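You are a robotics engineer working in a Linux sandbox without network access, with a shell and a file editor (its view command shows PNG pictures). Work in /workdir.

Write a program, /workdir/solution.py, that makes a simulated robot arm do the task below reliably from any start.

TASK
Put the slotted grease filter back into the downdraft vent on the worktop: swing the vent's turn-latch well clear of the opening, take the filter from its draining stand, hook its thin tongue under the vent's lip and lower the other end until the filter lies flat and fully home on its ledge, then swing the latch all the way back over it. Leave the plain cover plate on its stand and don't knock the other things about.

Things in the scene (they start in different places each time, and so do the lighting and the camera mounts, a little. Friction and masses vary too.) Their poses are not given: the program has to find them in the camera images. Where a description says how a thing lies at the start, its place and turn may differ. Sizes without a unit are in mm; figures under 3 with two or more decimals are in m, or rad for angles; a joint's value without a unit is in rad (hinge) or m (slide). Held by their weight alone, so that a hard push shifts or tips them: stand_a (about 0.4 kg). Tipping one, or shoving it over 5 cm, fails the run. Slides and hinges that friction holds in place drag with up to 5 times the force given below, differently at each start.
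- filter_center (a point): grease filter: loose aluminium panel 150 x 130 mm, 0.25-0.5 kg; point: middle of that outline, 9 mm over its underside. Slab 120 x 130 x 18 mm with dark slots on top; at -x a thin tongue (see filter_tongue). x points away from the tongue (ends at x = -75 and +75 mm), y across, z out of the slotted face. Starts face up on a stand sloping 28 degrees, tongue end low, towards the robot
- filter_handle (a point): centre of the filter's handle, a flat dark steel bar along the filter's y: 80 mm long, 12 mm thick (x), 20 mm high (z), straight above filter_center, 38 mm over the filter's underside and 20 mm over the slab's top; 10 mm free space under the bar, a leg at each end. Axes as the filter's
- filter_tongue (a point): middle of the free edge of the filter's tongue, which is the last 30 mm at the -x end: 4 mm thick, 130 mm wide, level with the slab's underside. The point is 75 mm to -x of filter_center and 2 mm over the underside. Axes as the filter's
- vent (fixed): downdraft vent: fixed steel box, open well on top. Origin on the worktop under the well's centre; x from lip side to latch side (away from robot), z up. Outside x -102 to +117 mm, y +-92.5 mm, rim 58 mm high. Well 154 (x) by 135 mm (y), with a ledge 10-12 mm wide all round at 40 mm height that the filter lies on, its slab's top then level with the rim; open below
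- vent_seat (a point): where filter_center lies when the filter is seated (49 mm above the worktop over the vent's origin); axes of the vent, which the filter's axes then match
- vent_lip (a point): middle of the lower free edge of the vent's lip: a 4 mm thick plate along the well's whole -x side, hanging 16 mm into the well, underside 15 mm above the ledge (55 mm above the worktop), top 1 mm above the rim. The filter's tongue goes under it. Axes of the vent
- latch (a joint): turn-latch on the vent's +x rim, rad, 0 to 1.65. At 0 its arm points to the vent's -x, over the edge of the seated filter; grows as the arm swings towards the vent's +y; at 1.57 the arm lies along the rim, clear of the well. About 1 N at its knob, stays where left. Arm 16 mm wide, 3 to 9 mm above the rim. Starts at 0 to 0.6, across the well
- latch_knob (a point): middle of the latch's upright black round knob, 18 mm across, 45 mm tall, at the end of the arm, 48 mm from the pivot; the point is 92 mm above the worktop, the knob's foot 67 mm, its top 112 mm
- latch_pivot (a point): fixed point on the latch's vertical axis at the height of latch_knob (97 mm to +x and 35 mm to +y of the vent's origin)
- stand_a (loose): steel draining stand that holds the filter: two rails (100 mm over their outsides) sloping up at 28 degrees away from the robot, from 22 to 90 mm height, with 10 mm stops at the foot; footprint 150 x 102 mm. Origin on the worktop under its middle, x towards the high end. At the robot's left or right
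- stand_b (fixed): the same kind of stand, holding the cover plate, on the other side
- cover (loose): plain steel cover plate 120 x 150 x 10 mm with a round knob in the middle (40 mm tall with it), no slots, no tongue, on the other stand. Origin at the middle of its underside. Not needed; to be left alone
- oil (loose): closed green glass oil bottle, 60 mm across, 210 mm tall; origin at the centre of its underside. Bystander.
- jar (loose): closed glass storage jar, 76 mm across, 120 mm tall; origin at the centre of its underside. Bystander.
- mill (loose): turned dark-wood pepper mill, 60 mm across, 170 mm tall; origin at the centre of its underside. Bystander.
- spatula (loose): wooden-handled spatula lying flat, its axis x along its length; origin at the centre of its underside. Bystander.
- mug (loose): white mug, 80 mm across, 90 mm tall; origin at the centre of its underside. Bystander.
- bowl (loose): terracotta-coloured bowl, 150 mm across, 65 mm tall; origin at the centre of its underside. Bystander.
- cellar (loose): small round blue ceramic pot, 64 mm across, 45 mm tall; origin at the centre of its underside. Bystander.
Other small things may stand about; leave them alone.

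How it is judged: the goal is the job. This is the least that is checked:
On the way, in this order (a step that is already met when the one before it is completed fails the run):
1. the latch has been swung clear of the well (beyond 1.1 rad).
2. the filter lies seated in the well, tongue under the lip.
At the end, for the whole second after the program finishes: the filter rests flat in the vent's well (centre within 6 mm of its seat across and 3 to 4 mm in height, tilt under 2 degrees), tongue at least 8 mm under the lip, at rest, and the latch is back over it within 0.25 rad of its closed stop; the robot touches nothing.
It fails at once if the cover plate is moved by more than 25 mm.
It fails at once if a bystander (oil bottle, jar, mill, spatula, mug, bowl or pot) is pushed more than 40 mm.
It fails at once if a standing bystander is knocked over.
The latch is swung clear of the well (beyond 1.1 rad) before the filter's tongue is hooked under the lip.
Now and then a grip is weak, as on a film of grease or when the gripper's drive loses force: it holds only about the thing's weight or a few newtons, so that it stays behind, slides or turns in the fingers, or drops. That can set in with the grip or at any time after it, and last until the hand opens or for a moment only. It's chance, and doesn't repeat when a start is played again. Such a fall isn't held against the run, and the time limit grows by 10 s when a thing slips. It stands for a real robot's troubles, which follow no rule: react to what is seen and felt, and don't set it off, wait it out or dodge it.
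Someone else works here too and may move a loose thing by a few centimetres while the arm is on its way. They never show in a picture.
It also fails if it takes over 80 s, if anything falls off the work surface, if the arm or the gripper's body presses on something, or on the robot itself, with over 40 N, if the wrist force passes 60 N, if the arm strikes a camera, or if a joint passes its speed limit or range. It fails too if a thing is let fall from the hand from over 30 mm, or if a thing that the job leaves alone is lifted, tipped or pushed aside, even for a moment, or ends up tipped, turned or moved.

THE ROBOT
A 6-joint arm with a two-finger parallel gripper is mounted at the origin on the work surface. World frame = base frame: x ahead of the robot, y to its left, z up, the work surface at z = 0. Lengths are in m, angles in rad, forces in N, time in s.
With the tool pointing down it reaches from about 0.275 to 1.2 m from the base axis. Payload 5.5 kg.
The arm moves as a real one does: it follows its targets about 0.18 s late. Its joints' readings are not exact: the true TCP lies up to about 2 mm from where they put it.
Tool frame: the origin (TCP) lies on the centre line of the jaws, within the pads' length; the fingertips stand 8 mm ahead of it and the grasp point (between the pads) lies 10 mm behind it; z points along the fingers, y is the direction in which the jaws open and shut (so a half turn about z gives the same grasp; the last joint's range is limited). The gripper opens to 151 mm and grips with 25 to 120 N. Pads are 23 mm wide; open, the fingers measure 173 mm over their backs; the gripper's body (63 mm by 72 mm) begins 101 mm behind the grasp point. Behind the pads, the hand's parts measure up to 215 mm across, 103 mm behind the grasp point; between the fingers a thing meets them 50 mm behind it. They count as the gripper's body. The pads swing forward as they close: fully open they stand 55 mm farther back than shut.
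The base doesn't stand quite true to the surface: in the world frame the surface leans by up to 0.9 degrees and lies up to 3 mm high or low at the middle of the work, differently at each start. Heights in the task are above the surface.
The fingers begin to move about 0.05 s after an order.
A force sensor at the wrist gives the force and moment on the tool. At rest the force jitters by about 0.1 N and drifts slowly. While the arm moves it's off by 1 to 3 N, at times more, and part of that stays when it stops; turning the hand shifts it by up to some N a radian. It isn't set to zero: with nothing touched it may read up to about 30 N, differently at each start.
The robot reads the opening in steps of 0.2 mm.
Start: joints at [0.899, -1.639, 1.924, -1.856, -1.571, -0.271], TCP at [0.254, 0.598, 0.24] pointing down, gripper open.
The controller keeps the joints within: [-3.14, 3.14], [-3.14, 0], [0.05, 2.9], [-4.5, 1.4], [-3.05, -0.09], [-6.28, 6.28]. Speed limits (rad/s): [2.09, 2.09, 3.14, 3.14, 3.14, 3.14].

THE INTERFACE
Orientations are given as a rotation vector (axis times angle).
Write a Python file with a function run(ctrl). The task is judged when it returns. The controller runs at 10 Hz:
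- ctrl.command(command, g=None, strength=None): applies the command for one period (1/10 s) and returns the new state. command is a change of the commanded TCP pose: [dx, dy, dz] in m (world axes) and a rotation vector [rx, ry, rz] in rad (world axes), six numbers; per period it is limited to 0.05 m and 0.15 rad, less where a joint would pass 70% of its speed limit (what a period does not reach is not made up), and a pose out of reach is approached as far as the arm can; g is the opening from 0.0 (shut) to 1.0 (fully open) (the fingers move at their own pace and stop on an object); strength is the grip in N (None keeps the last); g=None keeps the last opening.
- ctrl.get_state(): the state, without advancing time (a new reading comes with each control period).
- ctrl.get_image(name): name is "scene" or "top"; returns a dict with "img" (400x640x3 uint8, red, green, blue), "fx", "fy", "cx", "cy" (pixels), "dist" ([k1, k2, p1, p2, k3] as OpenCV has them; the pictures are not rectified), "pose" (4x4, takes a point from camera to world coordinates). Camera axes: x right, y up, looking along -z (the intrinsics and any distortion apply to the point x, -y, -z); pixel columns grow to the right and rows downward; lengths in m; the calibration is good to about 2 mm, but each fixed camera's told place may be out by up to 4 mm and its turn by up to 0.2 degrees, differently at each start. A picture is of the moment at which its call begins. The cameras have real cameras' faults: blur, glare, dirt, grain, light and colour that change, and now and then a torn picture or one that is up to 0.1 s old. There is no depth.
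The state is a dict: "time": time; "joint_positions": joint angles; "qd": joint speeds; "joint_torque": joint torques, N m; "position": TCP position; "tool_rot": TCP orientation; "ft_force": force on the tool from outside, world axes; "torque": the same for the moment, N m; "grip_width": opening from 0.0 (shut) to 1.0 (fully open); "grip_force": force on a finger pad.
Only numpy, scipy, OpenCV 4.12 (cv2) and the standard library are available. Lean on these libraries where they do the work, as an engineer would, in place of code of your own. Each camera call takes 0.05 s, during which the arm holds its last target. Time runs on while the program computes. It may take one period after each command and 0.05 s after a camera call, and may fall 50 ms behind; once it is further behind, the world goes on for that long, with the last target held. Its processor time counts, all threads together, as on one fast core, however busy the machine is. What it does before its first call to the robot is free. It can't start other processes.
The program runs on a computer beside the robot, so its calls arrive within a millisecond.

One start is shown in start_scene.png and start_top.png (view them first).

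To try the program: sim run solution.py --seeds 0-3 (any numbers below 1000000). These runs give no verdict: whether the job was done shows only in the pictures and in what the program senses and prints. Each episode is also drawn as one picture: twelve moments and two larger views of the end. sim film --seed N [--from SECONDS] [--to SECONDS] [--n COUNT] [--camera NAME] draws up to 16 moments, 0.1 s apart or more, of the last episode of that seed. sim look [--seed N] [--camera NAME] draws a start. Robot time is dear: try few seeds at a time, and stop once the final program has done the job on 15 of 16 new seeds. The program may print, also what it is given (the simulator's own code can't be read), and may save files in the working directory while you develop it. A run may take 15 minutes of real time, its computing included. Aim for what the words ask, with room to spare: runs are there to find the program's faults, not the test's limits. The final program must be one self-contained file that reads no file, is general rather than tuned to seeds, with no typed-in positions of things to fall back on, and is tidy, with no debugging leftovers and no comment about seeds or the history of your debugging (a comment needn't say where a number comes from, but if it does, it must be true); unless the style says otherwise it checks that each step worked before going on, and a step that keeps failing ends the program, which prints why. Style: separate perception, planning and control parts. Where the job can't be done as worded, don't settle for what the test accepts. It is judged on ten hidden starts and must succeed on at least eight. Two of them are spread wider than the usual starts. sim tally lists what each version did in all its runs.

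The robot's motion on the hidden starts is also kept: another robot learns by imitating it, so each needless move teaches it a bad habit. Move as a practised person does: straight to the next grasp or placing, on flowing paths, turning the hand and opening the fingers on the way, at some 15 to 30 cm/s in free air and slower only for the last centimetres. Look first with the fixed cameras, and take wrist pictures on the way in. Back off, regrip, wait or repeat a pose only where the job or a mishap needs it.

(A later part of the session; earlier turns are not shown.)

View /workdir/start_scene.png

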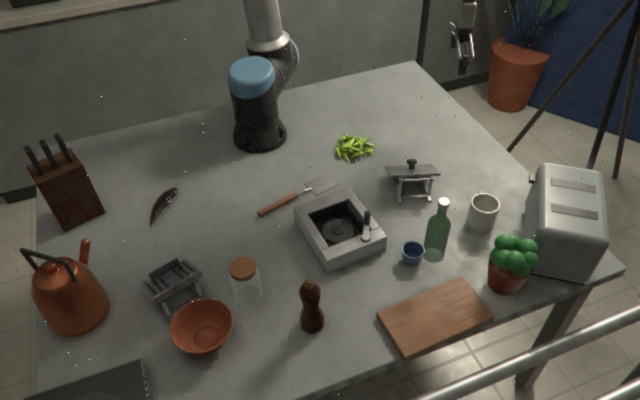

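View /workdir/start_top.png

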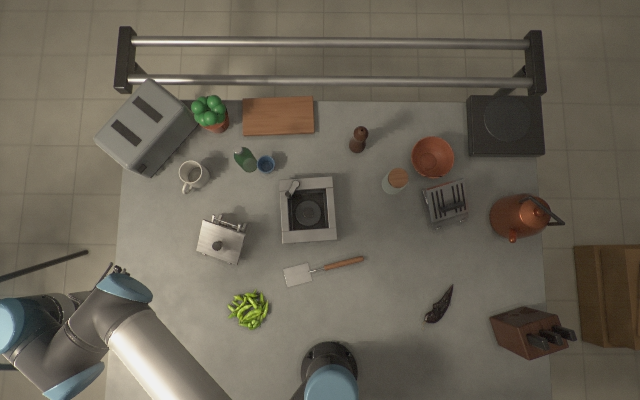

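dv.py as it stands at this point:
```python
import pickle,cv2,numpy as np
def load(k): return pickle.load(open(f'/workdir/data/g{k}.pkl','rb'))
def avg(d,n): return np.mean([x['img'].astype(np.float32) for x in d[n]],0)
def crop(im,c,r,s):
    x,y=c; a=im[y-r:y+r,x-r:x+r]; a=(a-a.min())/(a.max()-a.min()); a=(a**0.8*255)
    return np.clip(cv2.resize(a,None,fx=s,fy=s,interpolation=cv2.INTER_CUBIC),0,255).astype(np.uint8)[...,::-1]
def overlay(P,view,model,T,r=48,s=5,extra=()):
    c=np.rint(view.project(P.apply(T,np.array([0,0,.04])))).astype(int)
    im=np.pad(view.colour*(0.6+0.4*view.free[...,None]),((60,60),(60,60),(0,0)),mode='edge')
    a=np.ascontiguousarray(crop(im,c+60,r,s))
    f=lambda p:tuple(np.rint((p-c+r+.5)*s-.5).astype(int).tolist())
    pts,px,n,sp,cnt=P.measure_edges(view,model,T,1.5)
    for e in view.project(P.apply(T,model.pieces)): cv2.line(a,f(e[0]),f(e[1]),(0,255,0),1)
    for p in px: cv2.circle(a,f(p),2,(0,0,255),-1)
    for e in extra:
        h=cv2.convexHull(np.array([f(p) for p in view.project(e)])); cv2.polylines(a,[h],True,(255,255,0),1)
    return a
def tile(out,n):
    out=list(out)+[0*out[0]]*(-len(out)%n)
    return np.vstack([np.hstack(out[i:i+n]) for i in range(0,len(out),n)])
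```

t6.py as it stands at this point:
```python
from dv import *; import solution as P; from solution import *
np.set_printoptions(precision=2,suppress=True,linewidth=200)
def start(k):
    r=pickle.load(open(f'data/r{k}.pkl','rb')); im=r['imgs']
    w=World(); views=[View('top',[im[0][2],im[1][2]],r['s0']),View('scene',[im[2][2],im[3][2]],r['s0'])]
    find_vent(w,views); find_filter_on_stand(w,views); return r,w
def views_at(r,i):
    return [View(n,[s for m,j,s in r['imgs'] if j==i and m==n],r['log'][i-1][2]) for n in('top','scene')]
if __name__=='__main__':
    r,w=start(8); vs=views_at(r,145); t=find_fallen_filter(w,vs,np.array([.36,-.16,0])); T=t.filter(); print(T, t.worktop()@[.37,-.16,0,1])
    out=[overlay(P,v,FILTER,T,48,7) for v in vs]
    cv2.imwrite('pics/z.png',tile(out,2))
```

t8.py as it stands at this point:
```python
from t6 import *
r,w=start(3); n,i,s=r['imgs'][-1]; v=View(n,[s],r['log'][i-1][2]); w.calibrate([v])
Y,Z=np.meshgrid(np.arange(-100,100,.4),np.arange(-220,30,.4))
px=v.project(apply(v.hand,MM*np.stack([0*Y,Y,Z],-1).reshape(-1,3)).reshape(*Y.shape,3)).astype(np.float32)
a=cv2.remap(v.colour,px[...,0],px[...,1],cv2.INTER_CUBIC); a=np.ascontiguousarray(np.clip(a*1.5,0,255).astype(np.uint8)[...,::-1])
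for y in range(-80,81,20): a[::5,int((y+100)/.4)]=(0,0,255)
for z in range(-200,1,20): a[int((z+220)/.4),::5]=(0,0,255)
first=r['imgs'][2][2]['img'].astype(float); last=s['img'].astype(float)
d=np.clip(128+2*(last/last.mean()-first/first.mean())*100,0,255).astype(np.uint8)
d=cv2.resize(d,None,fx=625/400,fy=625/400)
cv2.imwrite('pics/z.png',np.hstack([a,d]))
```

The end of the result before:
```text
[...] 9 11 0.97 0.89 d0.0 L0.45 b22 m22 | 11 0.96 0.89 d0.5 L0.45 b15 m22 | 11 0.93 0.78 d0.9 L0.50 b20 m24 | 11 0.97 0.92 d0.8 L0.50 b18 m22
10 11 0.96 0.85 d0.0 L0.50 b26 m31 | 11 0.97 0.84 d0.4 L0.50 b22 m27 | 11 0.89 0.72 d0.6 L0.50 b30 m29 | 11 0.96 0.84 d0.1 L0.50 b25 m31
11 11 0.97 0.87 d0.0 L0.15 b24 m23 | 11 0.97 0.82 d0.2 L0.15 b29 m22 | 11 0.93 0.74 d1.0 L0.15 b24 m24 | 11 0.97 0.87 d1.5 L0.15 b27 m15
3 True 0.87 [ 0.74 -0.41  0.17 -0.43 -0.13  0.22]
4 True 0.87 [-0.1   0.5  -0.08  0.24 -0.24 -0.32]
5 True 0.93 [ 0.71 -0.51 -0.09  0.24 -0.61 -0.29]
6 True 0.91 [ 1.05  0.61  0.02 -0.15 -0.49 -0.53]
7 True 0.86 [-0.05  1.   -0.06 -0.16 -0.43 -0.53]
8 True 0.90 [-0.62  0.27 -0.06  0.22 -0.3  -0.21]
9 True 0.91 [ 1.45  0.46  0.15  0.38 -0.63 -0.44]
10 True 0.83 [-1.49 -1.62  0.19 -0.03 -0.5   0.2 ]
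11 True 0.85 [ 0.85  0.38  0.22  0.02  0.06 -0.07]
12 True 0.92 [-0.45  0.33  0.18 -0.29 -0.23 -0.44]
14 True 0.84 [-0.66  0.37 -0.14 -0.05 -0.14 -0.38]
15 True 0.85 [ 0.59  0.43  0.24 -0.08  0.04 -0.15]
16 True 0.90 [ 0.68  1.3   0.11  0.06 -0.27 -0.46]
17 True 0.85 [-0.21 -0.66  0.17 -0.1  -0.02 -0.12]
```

```bash
cd /workdir; sim run solution.py --seeds 100-103; sim run solution.py --seeds 104-107; ls -t pics | head -10
```

```text
seed 100: ran (22.5 s, 0.2 s of it while the program computed)
  peaks (forces smoothed over 0.04 s; joint_speed as a share of its limit): {'wrist_N': 17.53, 'joint_speed': 0.52}
seed 101: ran (23.71 s, 0.21 s of it while the program computed)
  peaks (forces smoothed over 0.04 s; joint_speed as a share of its limit): {'wrist_N': 16.62, 'joint_speed': 0.37}
seed 102: ran (22.19 s, 0.19 s of it while the program computed)
  peaks (forces smoothed over 0.04 s; joint_speed as a share of its limit): {'wrist_N': 15.19, 'joint_speed': 0.37}
seed 103: ran (21.51 s, 0.21 s of it while the program computed)
  peaks (forces smoothed over 0.04 s; joint_speed as a share of its limit): {'wrist_N': 16.76, 'joint_speed': 0.37}
seed 100 drawn, picture: /workdir/pics/film_45_100.png
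seed 101 drawn, picture: /workdir/pics/film_45_101.png
seed 102 drawn, picture: /workdir/pics/film_45_102.png
seed 103 drawn, picture: /workdir/pics/film_45_103.png
4 run
seed 104: ran (22.39 s, 0.19 s of it while the program computed)
  peaks (forces smoothed over 0.04 s; joint_speed as a share of its limit): {'wrist_N': 18.08, 'joint_speed': 0.36}
seed 105: ran (24.59 s, 0.19 s of it while the program computed)
  peaks (forces smoothed over 0.04 s; joint_speed as a share of its limit): {'wrist_N': 14.8, 'joint_speed': 0.37}
  printed:
    7.8 s: the filter slipped out of the fingers
seed 106: ran (22.08 s, 0.18 s of it while the program computed)
  peaks (forces smoothed over 0.04 s; joint_speed as a share of its limit): {'wrist_N': 22.57, 'joint_speed': 0.4}
seed 107: ran (22.88 s, 0.18 s of it while the program computed)
  peaks (forces smoothed over 0.04 s; joint_speed as a share of its limit): {'wrist_N': 19.97, 'joint_speed': 0.35}
seed 104 drawn, picture: /workdir/pics/film_49_104.png
seed 105 drawn, picture: /workdir/pics/film_49_105.png
seed 106 drawn, picture: /workdir/pics/film_49_106.png
seed 107 drawn, picture: /workdir/pics/film_49_107.png
4 run
film_49_107.png
film_49_106.png
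film_49_105.png
film_49_104.png
film_45_103.png
film_45_102.png
film_45_101.png
film_45_100.png
part_0_0.png
z.png
```

```bash
cd /workdir; cat > ends.py <<'E'
import cv2,glob,sys,numpy as np
from dv import tile
o=[]
for s in sys.argv[1:]:
    a=cv2.imread(sorted(glob.glob(f'pics/film_*_{s}.png'))[-1])
    first=cv2.resize(a[45:195,30:290],None,fx=2,fy=2,interpolation=cv2.INTER_CUBIC); e=a[675+90:675+390,660:1180]
    p=np.hstack([first,e]); cv2.putText(p,s,(5,20),0,.7,(0,255,255),2); o.append(p)
cv2.imwrite('pics/z.png',tile(o,2))
E
python3 ends.py 100 101 102 103 104 105 106 107; sim film --seed 105 --from 6.8 --to 11.5 --n 12 --camera scene
```

View /workdir/pics/z.png

```text
picture: /workdir/pics/part_1_105.png
```

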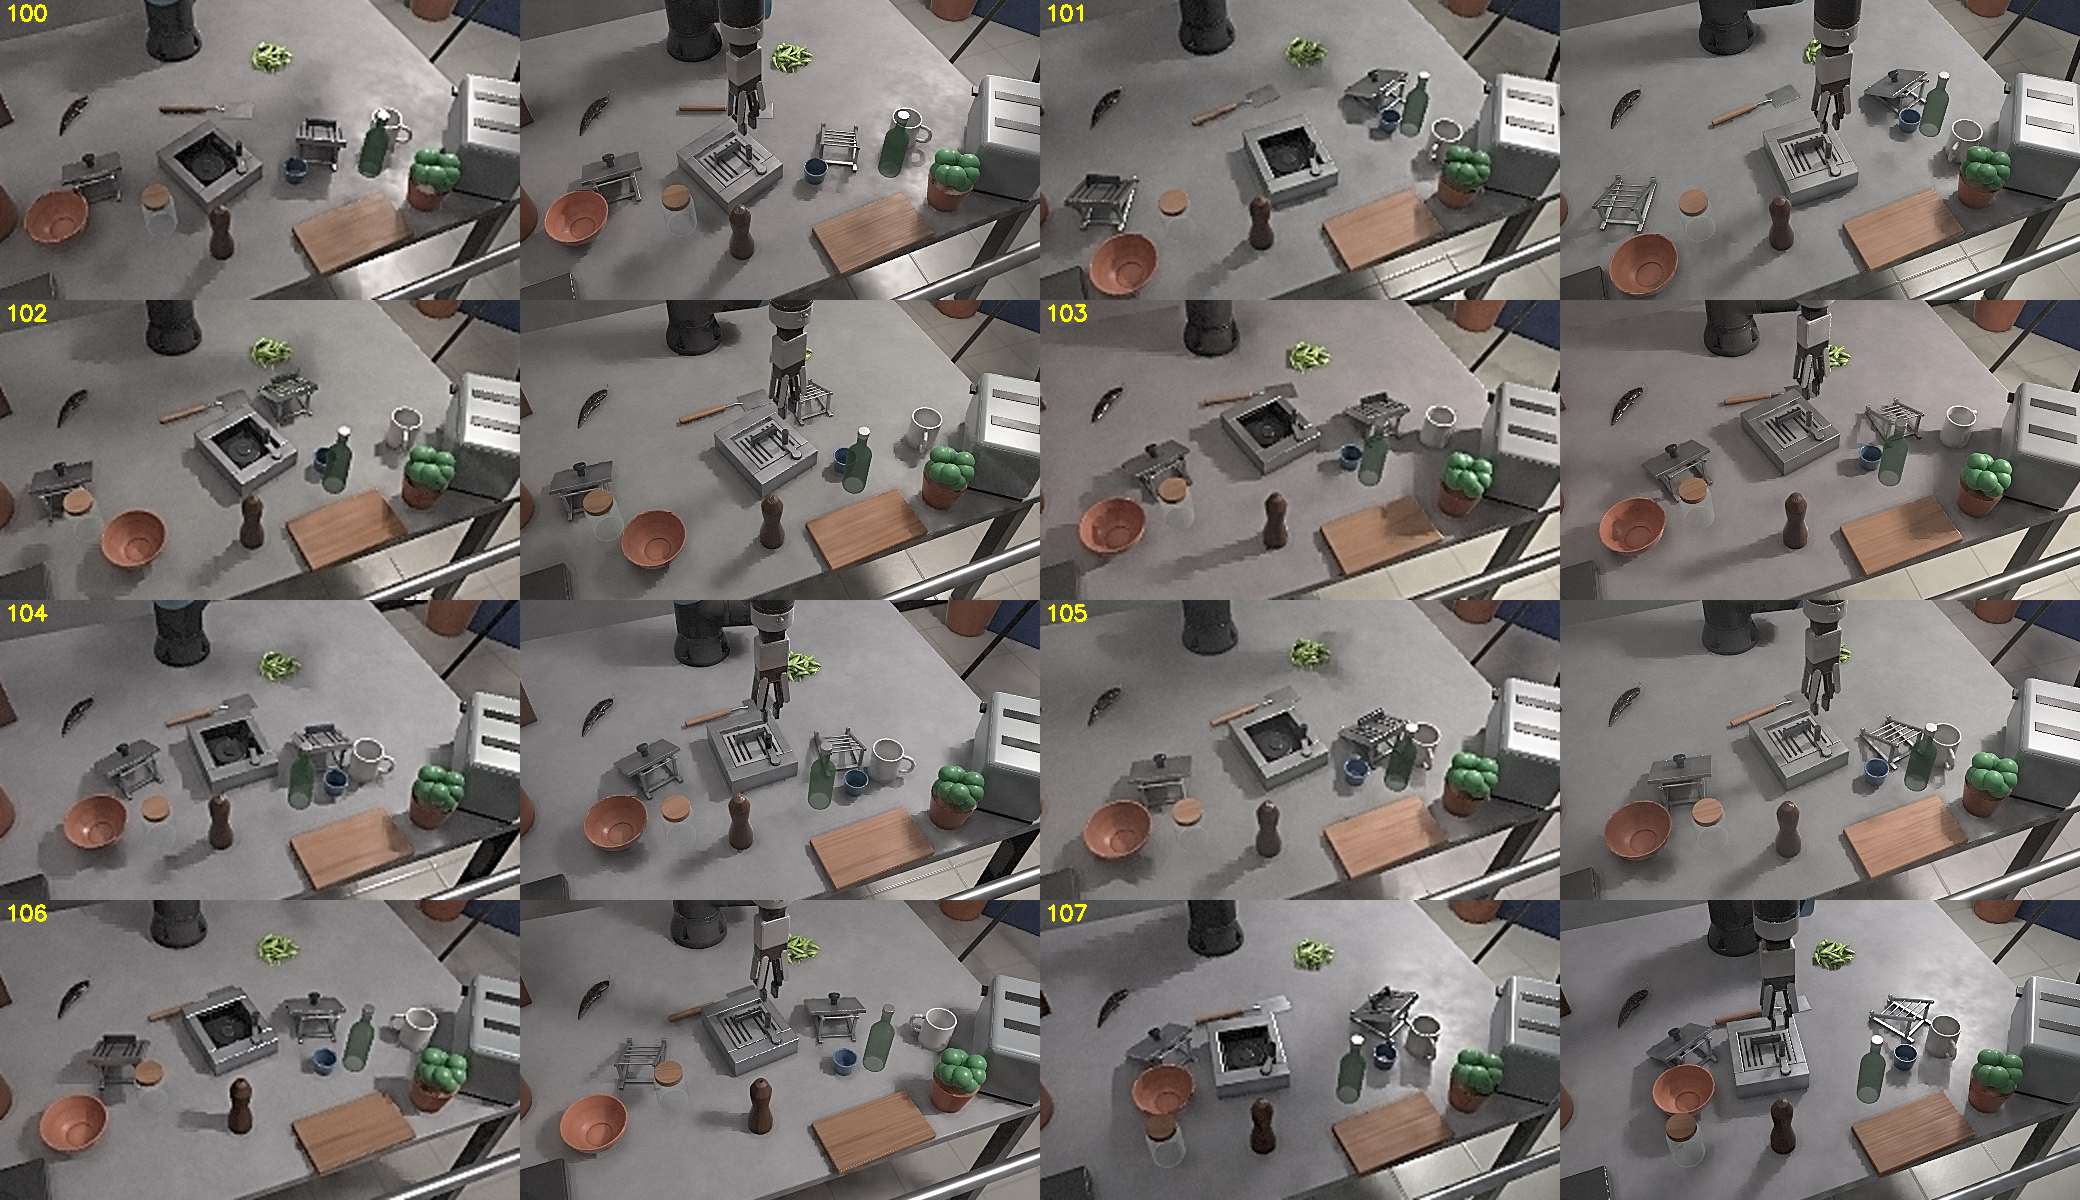

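View /workdir/pics/part_1_105.png

```bash
cd /workdir; sim run solution.py --seeds 108-111 | grep -v drawn; sim run solution.py --seeds 112-115 | grep -v drawn; python3 ends.py 108 109 110 111 112 113 114 115
```

View /workdir/pics/z.png

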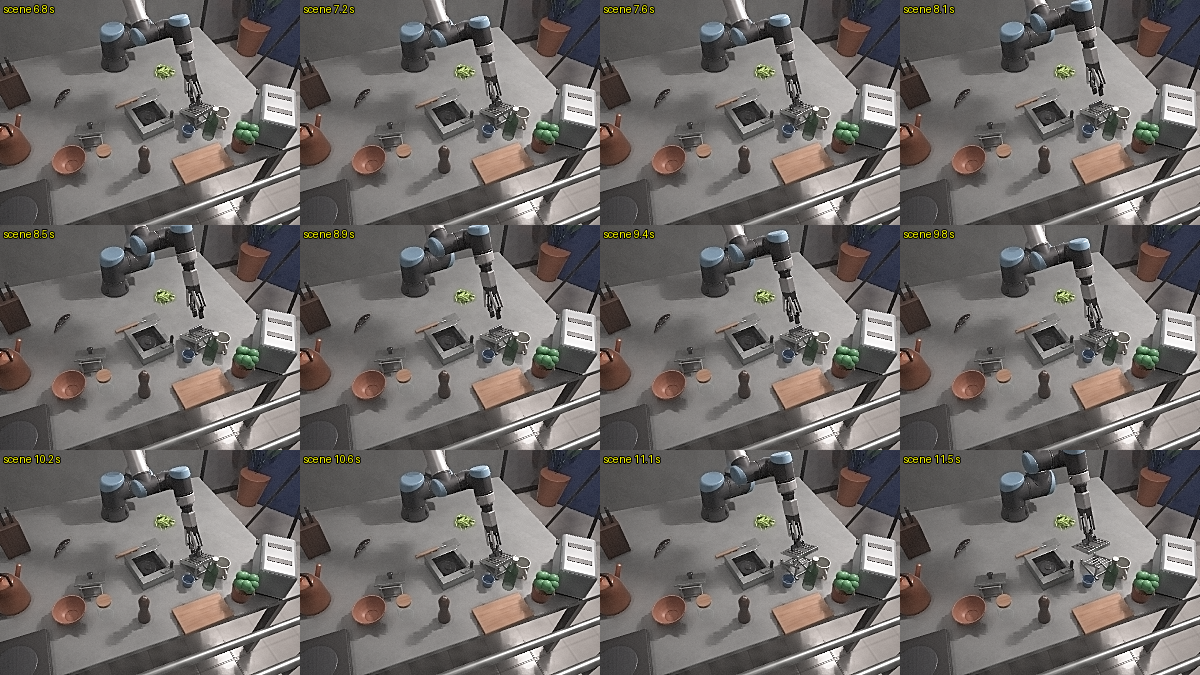

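```text
seed 108: ran (22.21 s, 0.21 s of it while the program computed)
  peaks (forces smoothed over 0.04 s; joint_speed as a share of its limit): {'wrist_N': 14.99, 'joint_speed': 0.36}
seed 109: ran (24.5 s, 0.2 s of it while the program computed)
  peaks (forces smoothed over 0.04 s; joint_speed as a share of its limit): {'wrist_N': 26.6, 'joint_speed': 0.36}
seed 110: ran (22.29 s, 0.19 s of it while the program computed)
  peaks (forces smoothed over 0.04 s; joint_speed as a share of its limit): {'wrist_N': 19.87, 'joint_speed': 0.46}
seed 111: ran (23.97 s, 0.17 s of it while the program computed)
  peaks (forces smoothed over 0.04 s; joint_speed as a share of its limit): {'wrist_N': 19.93, 'joint_speed': 0.36}
4 run
seed 112: ran (24.59 s, 0.19 s of it while the program computed)
  peaks (forces smoothed over 0.04 s; joint_speed as a share of its limit): {'wrist_N': 18.42, 'joint_speed': 0.36}
seed 113: ran (22.5 s, 0.2 s of it while the program computed)
  peaks (forces smoothed over 0.04 s; joint_speed as a share of its limit): {'wrist_N': 23.2, 'joint_speed': 0.37}
seed 114: ran (22.3 s, 0.2 s of it while the program computed)
  peaks (forces smoothed over 0.04 s; joint_speed as a share of its limit): {'wrist_N': 21.02, 'joint_speed': 0.48}
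seed 115: ran (22.69 s, 0.19 s of it while the program computed)
  peaks (forces smoothed over 0.04 s; joint_speed as a share of its limit): {'wrist_N': 24.45, 'joint_speed': 0.37}
4 run
```

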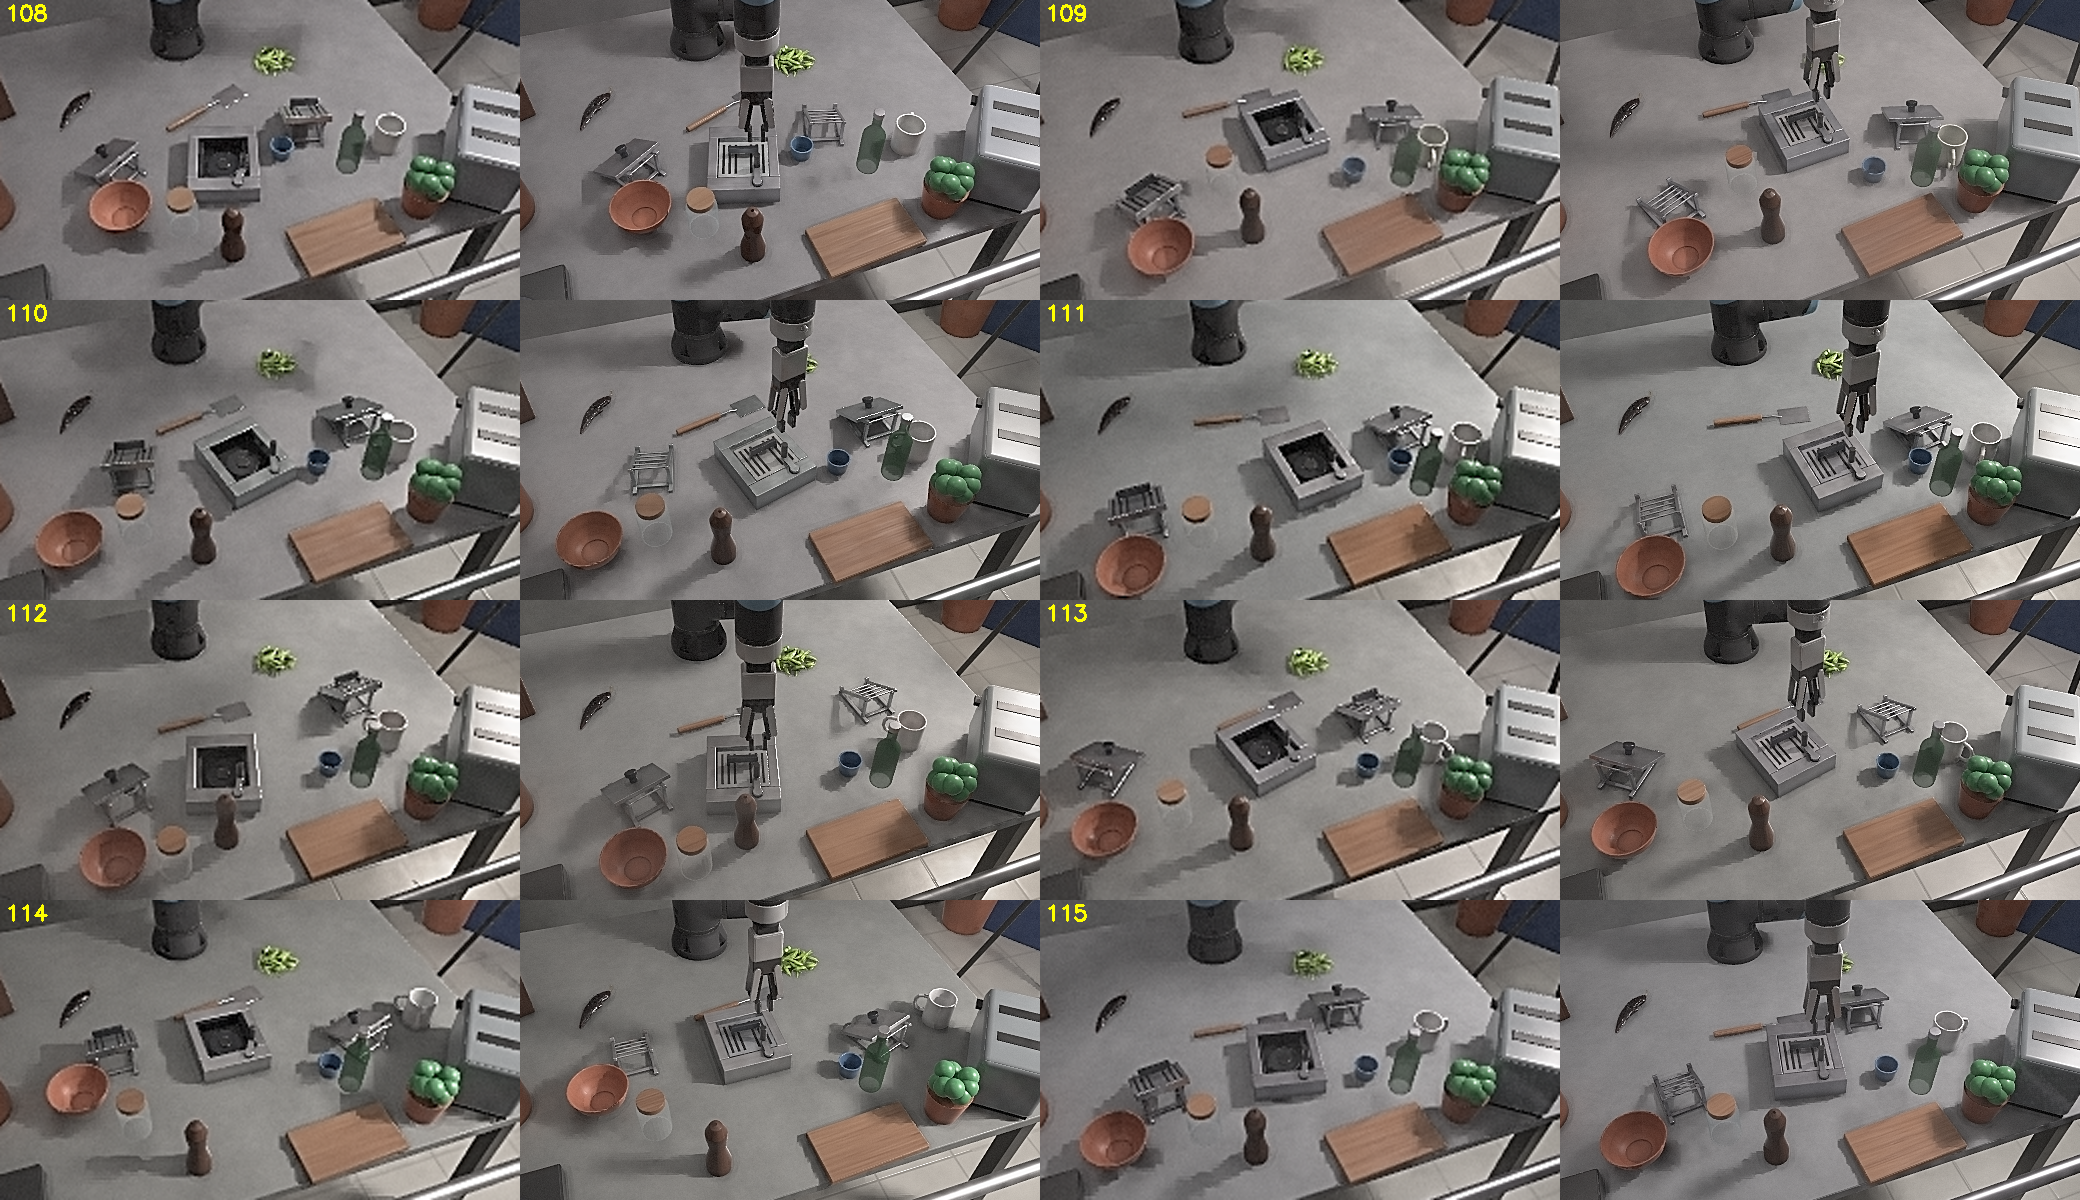

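```bash
cd /workdir; sim tally | tail -25; wc -l solution.py; grep -nE "seed|pickle|open\(['\"]|debug|FAULT|print" solution.py; grep -n "^import\|^from" solution.py
```

```text
versions 1-6: 30 runs
version 7, dev.py: 1 runs, on seeds 2; peak wrist force 18 N, highest fall 0 mm, largest shift of a thing to be left alone 2 mm
version 8, dev.py: 1 runs, on seeds 5; peak wrist force 34 N, highest fall 1 mm, largest shift of a thing to be left alone 3 mm
version 9, dev.py: 1 runs, on seeds 7; peak wrist force 39 N, highest fall 6 mm, largest shift of a thing to be left alone 1 mm
version 10, dev.py: 1 runs, on seeds 8; peak wrist force 25 N, highest fall 2 mm, largest shift of a thing to be left alone 1 mm
version 11, dev.py: 1 runs, on seeds 10; peak wrist force 46 N, highest fall 0 mm, largest shift of a thing to be left alone 2 mm
version 12, dev.py: 1 runs, on seeds 12; peak wrist force 21 N, highest fall 2 mm, largest shift of a thing to be left alone 2 mm
version 13, dev.py: 1 runs, on seeds 9; peak wrist force 61 N, highest fall 0 mm, largest shift of a thing to be left alone 30 mm
version 14, dev.py: 1 runs, on seeds 13; peak wrist force 28 N, highest fall 0 mm, largest shift of a thing to be left alone 3 mm
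version 15, dev.py: 1 runs, on seeds 10; peak wrist force 20 N, highest fall 0 mm, largest shift of a thing to be left alone 2 mm
version 16, dev.py: 1 runs, on seeds 4; peak wrist force 22 N, highest fall 7 mm, largest shift of a thing to be left alone 2 mm
version 17, dev.py: 1 runs, on seeds 10; peak wrist force 17 N, highest fall 0 mm, largest shift of a thing to be left alone 2 mm
version 18, solution.py as it stands: 16 runs, on seeds 100-115; peak wrist force 27 N, highest fall 0 mm, largest shift of a thing to be left alone 5 mm
1111 solution.py
835:        print(f"{self.arm.state['time']:.1f} s: {text}")
1111:        print(f"Stopped: {failure}")
7:import copy
8:import itertools
10:import cv2
11:import numpy as np
12:from scipy import ndimage
13:from scipy.spatial.transform import Rotation
```

```bash
cd /workdir; cat > t10.py <<'E'
from t6 import *
out=[]
for k in (14,15):
    r,w=start(k)
    for cam in ('scene','top'):
        im=[x for x in r['imgs'] if x[0]==cam]; ih=[i for n,i in r['marks'] if n=='follow_held_filter'][0]
        a=View(cam,[im[0][2],im[1][2]],r['s0']); b=View(cam,[im[-1][2] if cam=='scene' else [x for x in im if x[1]==ih][0][2]],r['s0'])
        d=high_pass(cv2.GaussianBlur(b.grey-a.grey,(0,0),.8),4)
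        out.append(cv2.resize(np.clip(128+700*d,0,255).astype(np.uint8)[90:370,90:560],None,fx=2,fy=2))
cv2.imwrite('pics/z.png',tile(out,2))
E
python3 t10.py
```

View /workdir/pics/z.png

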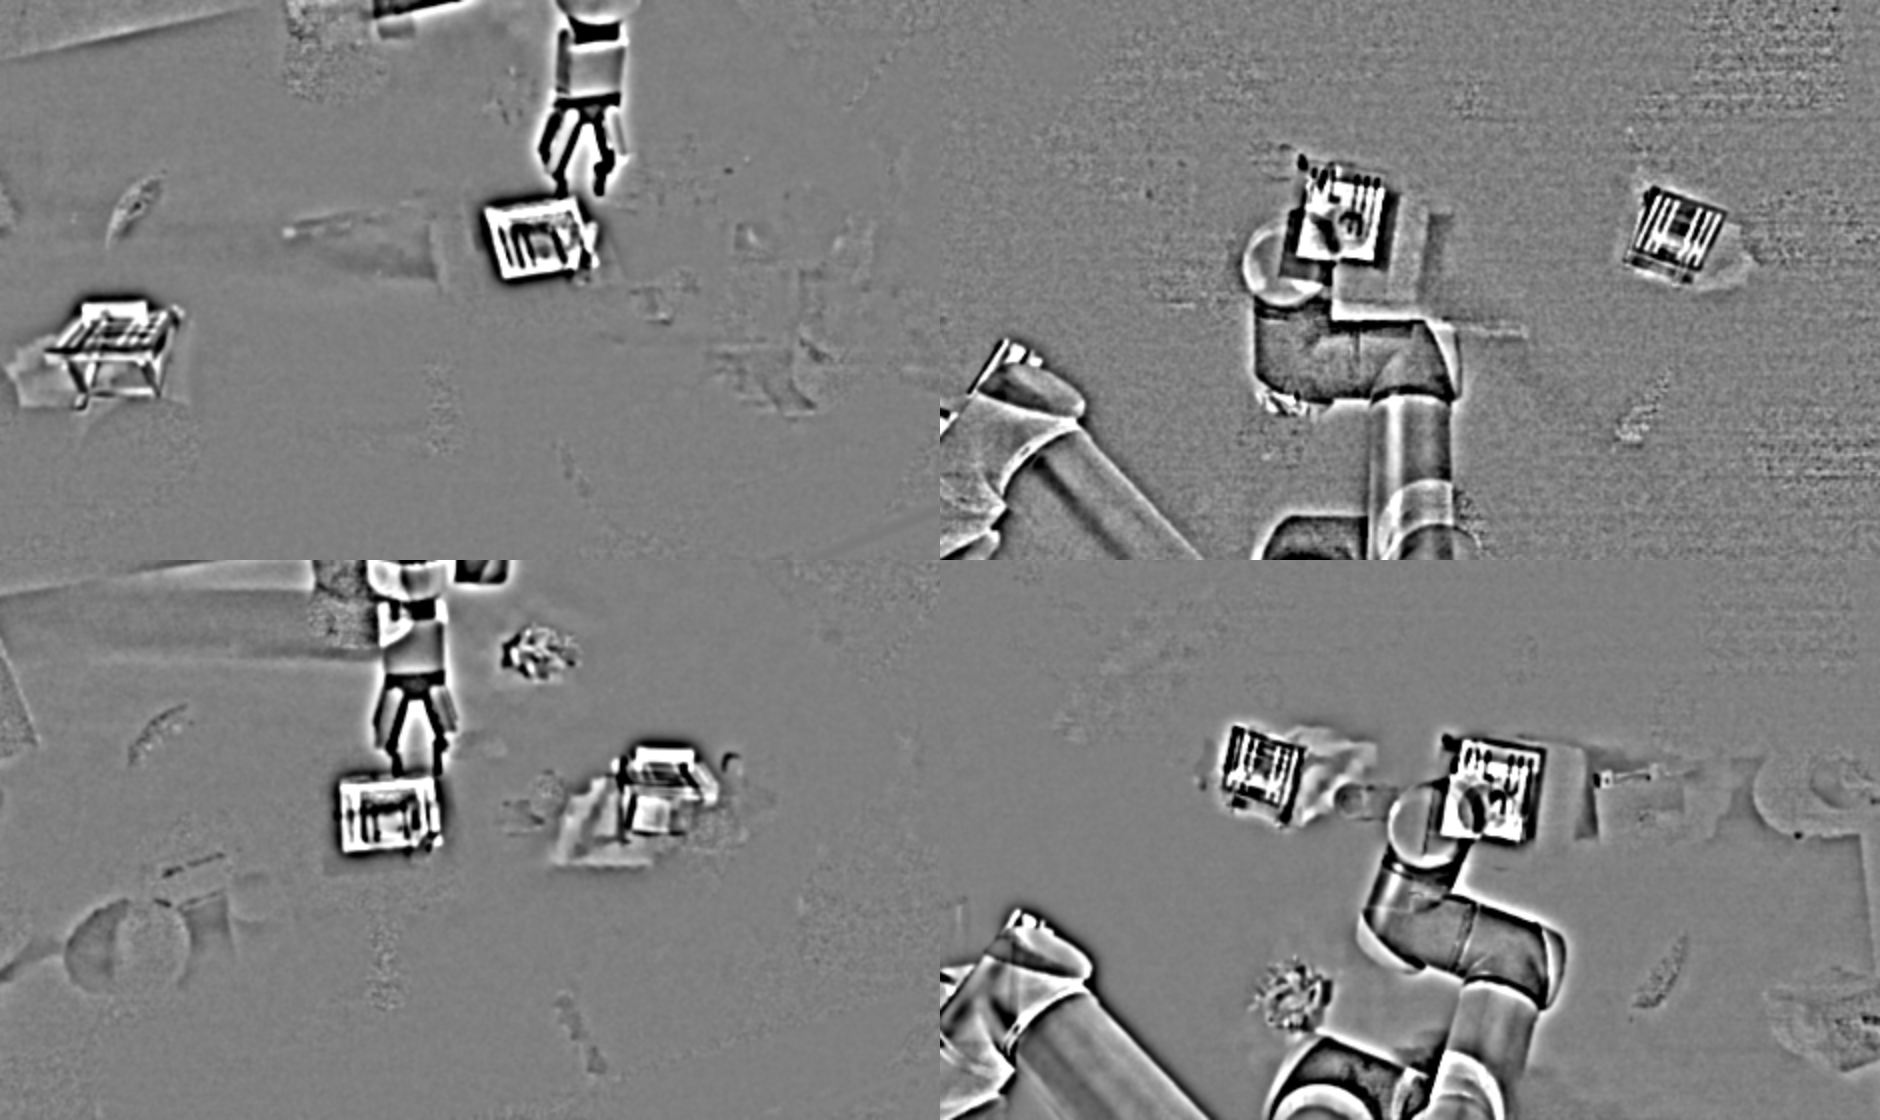

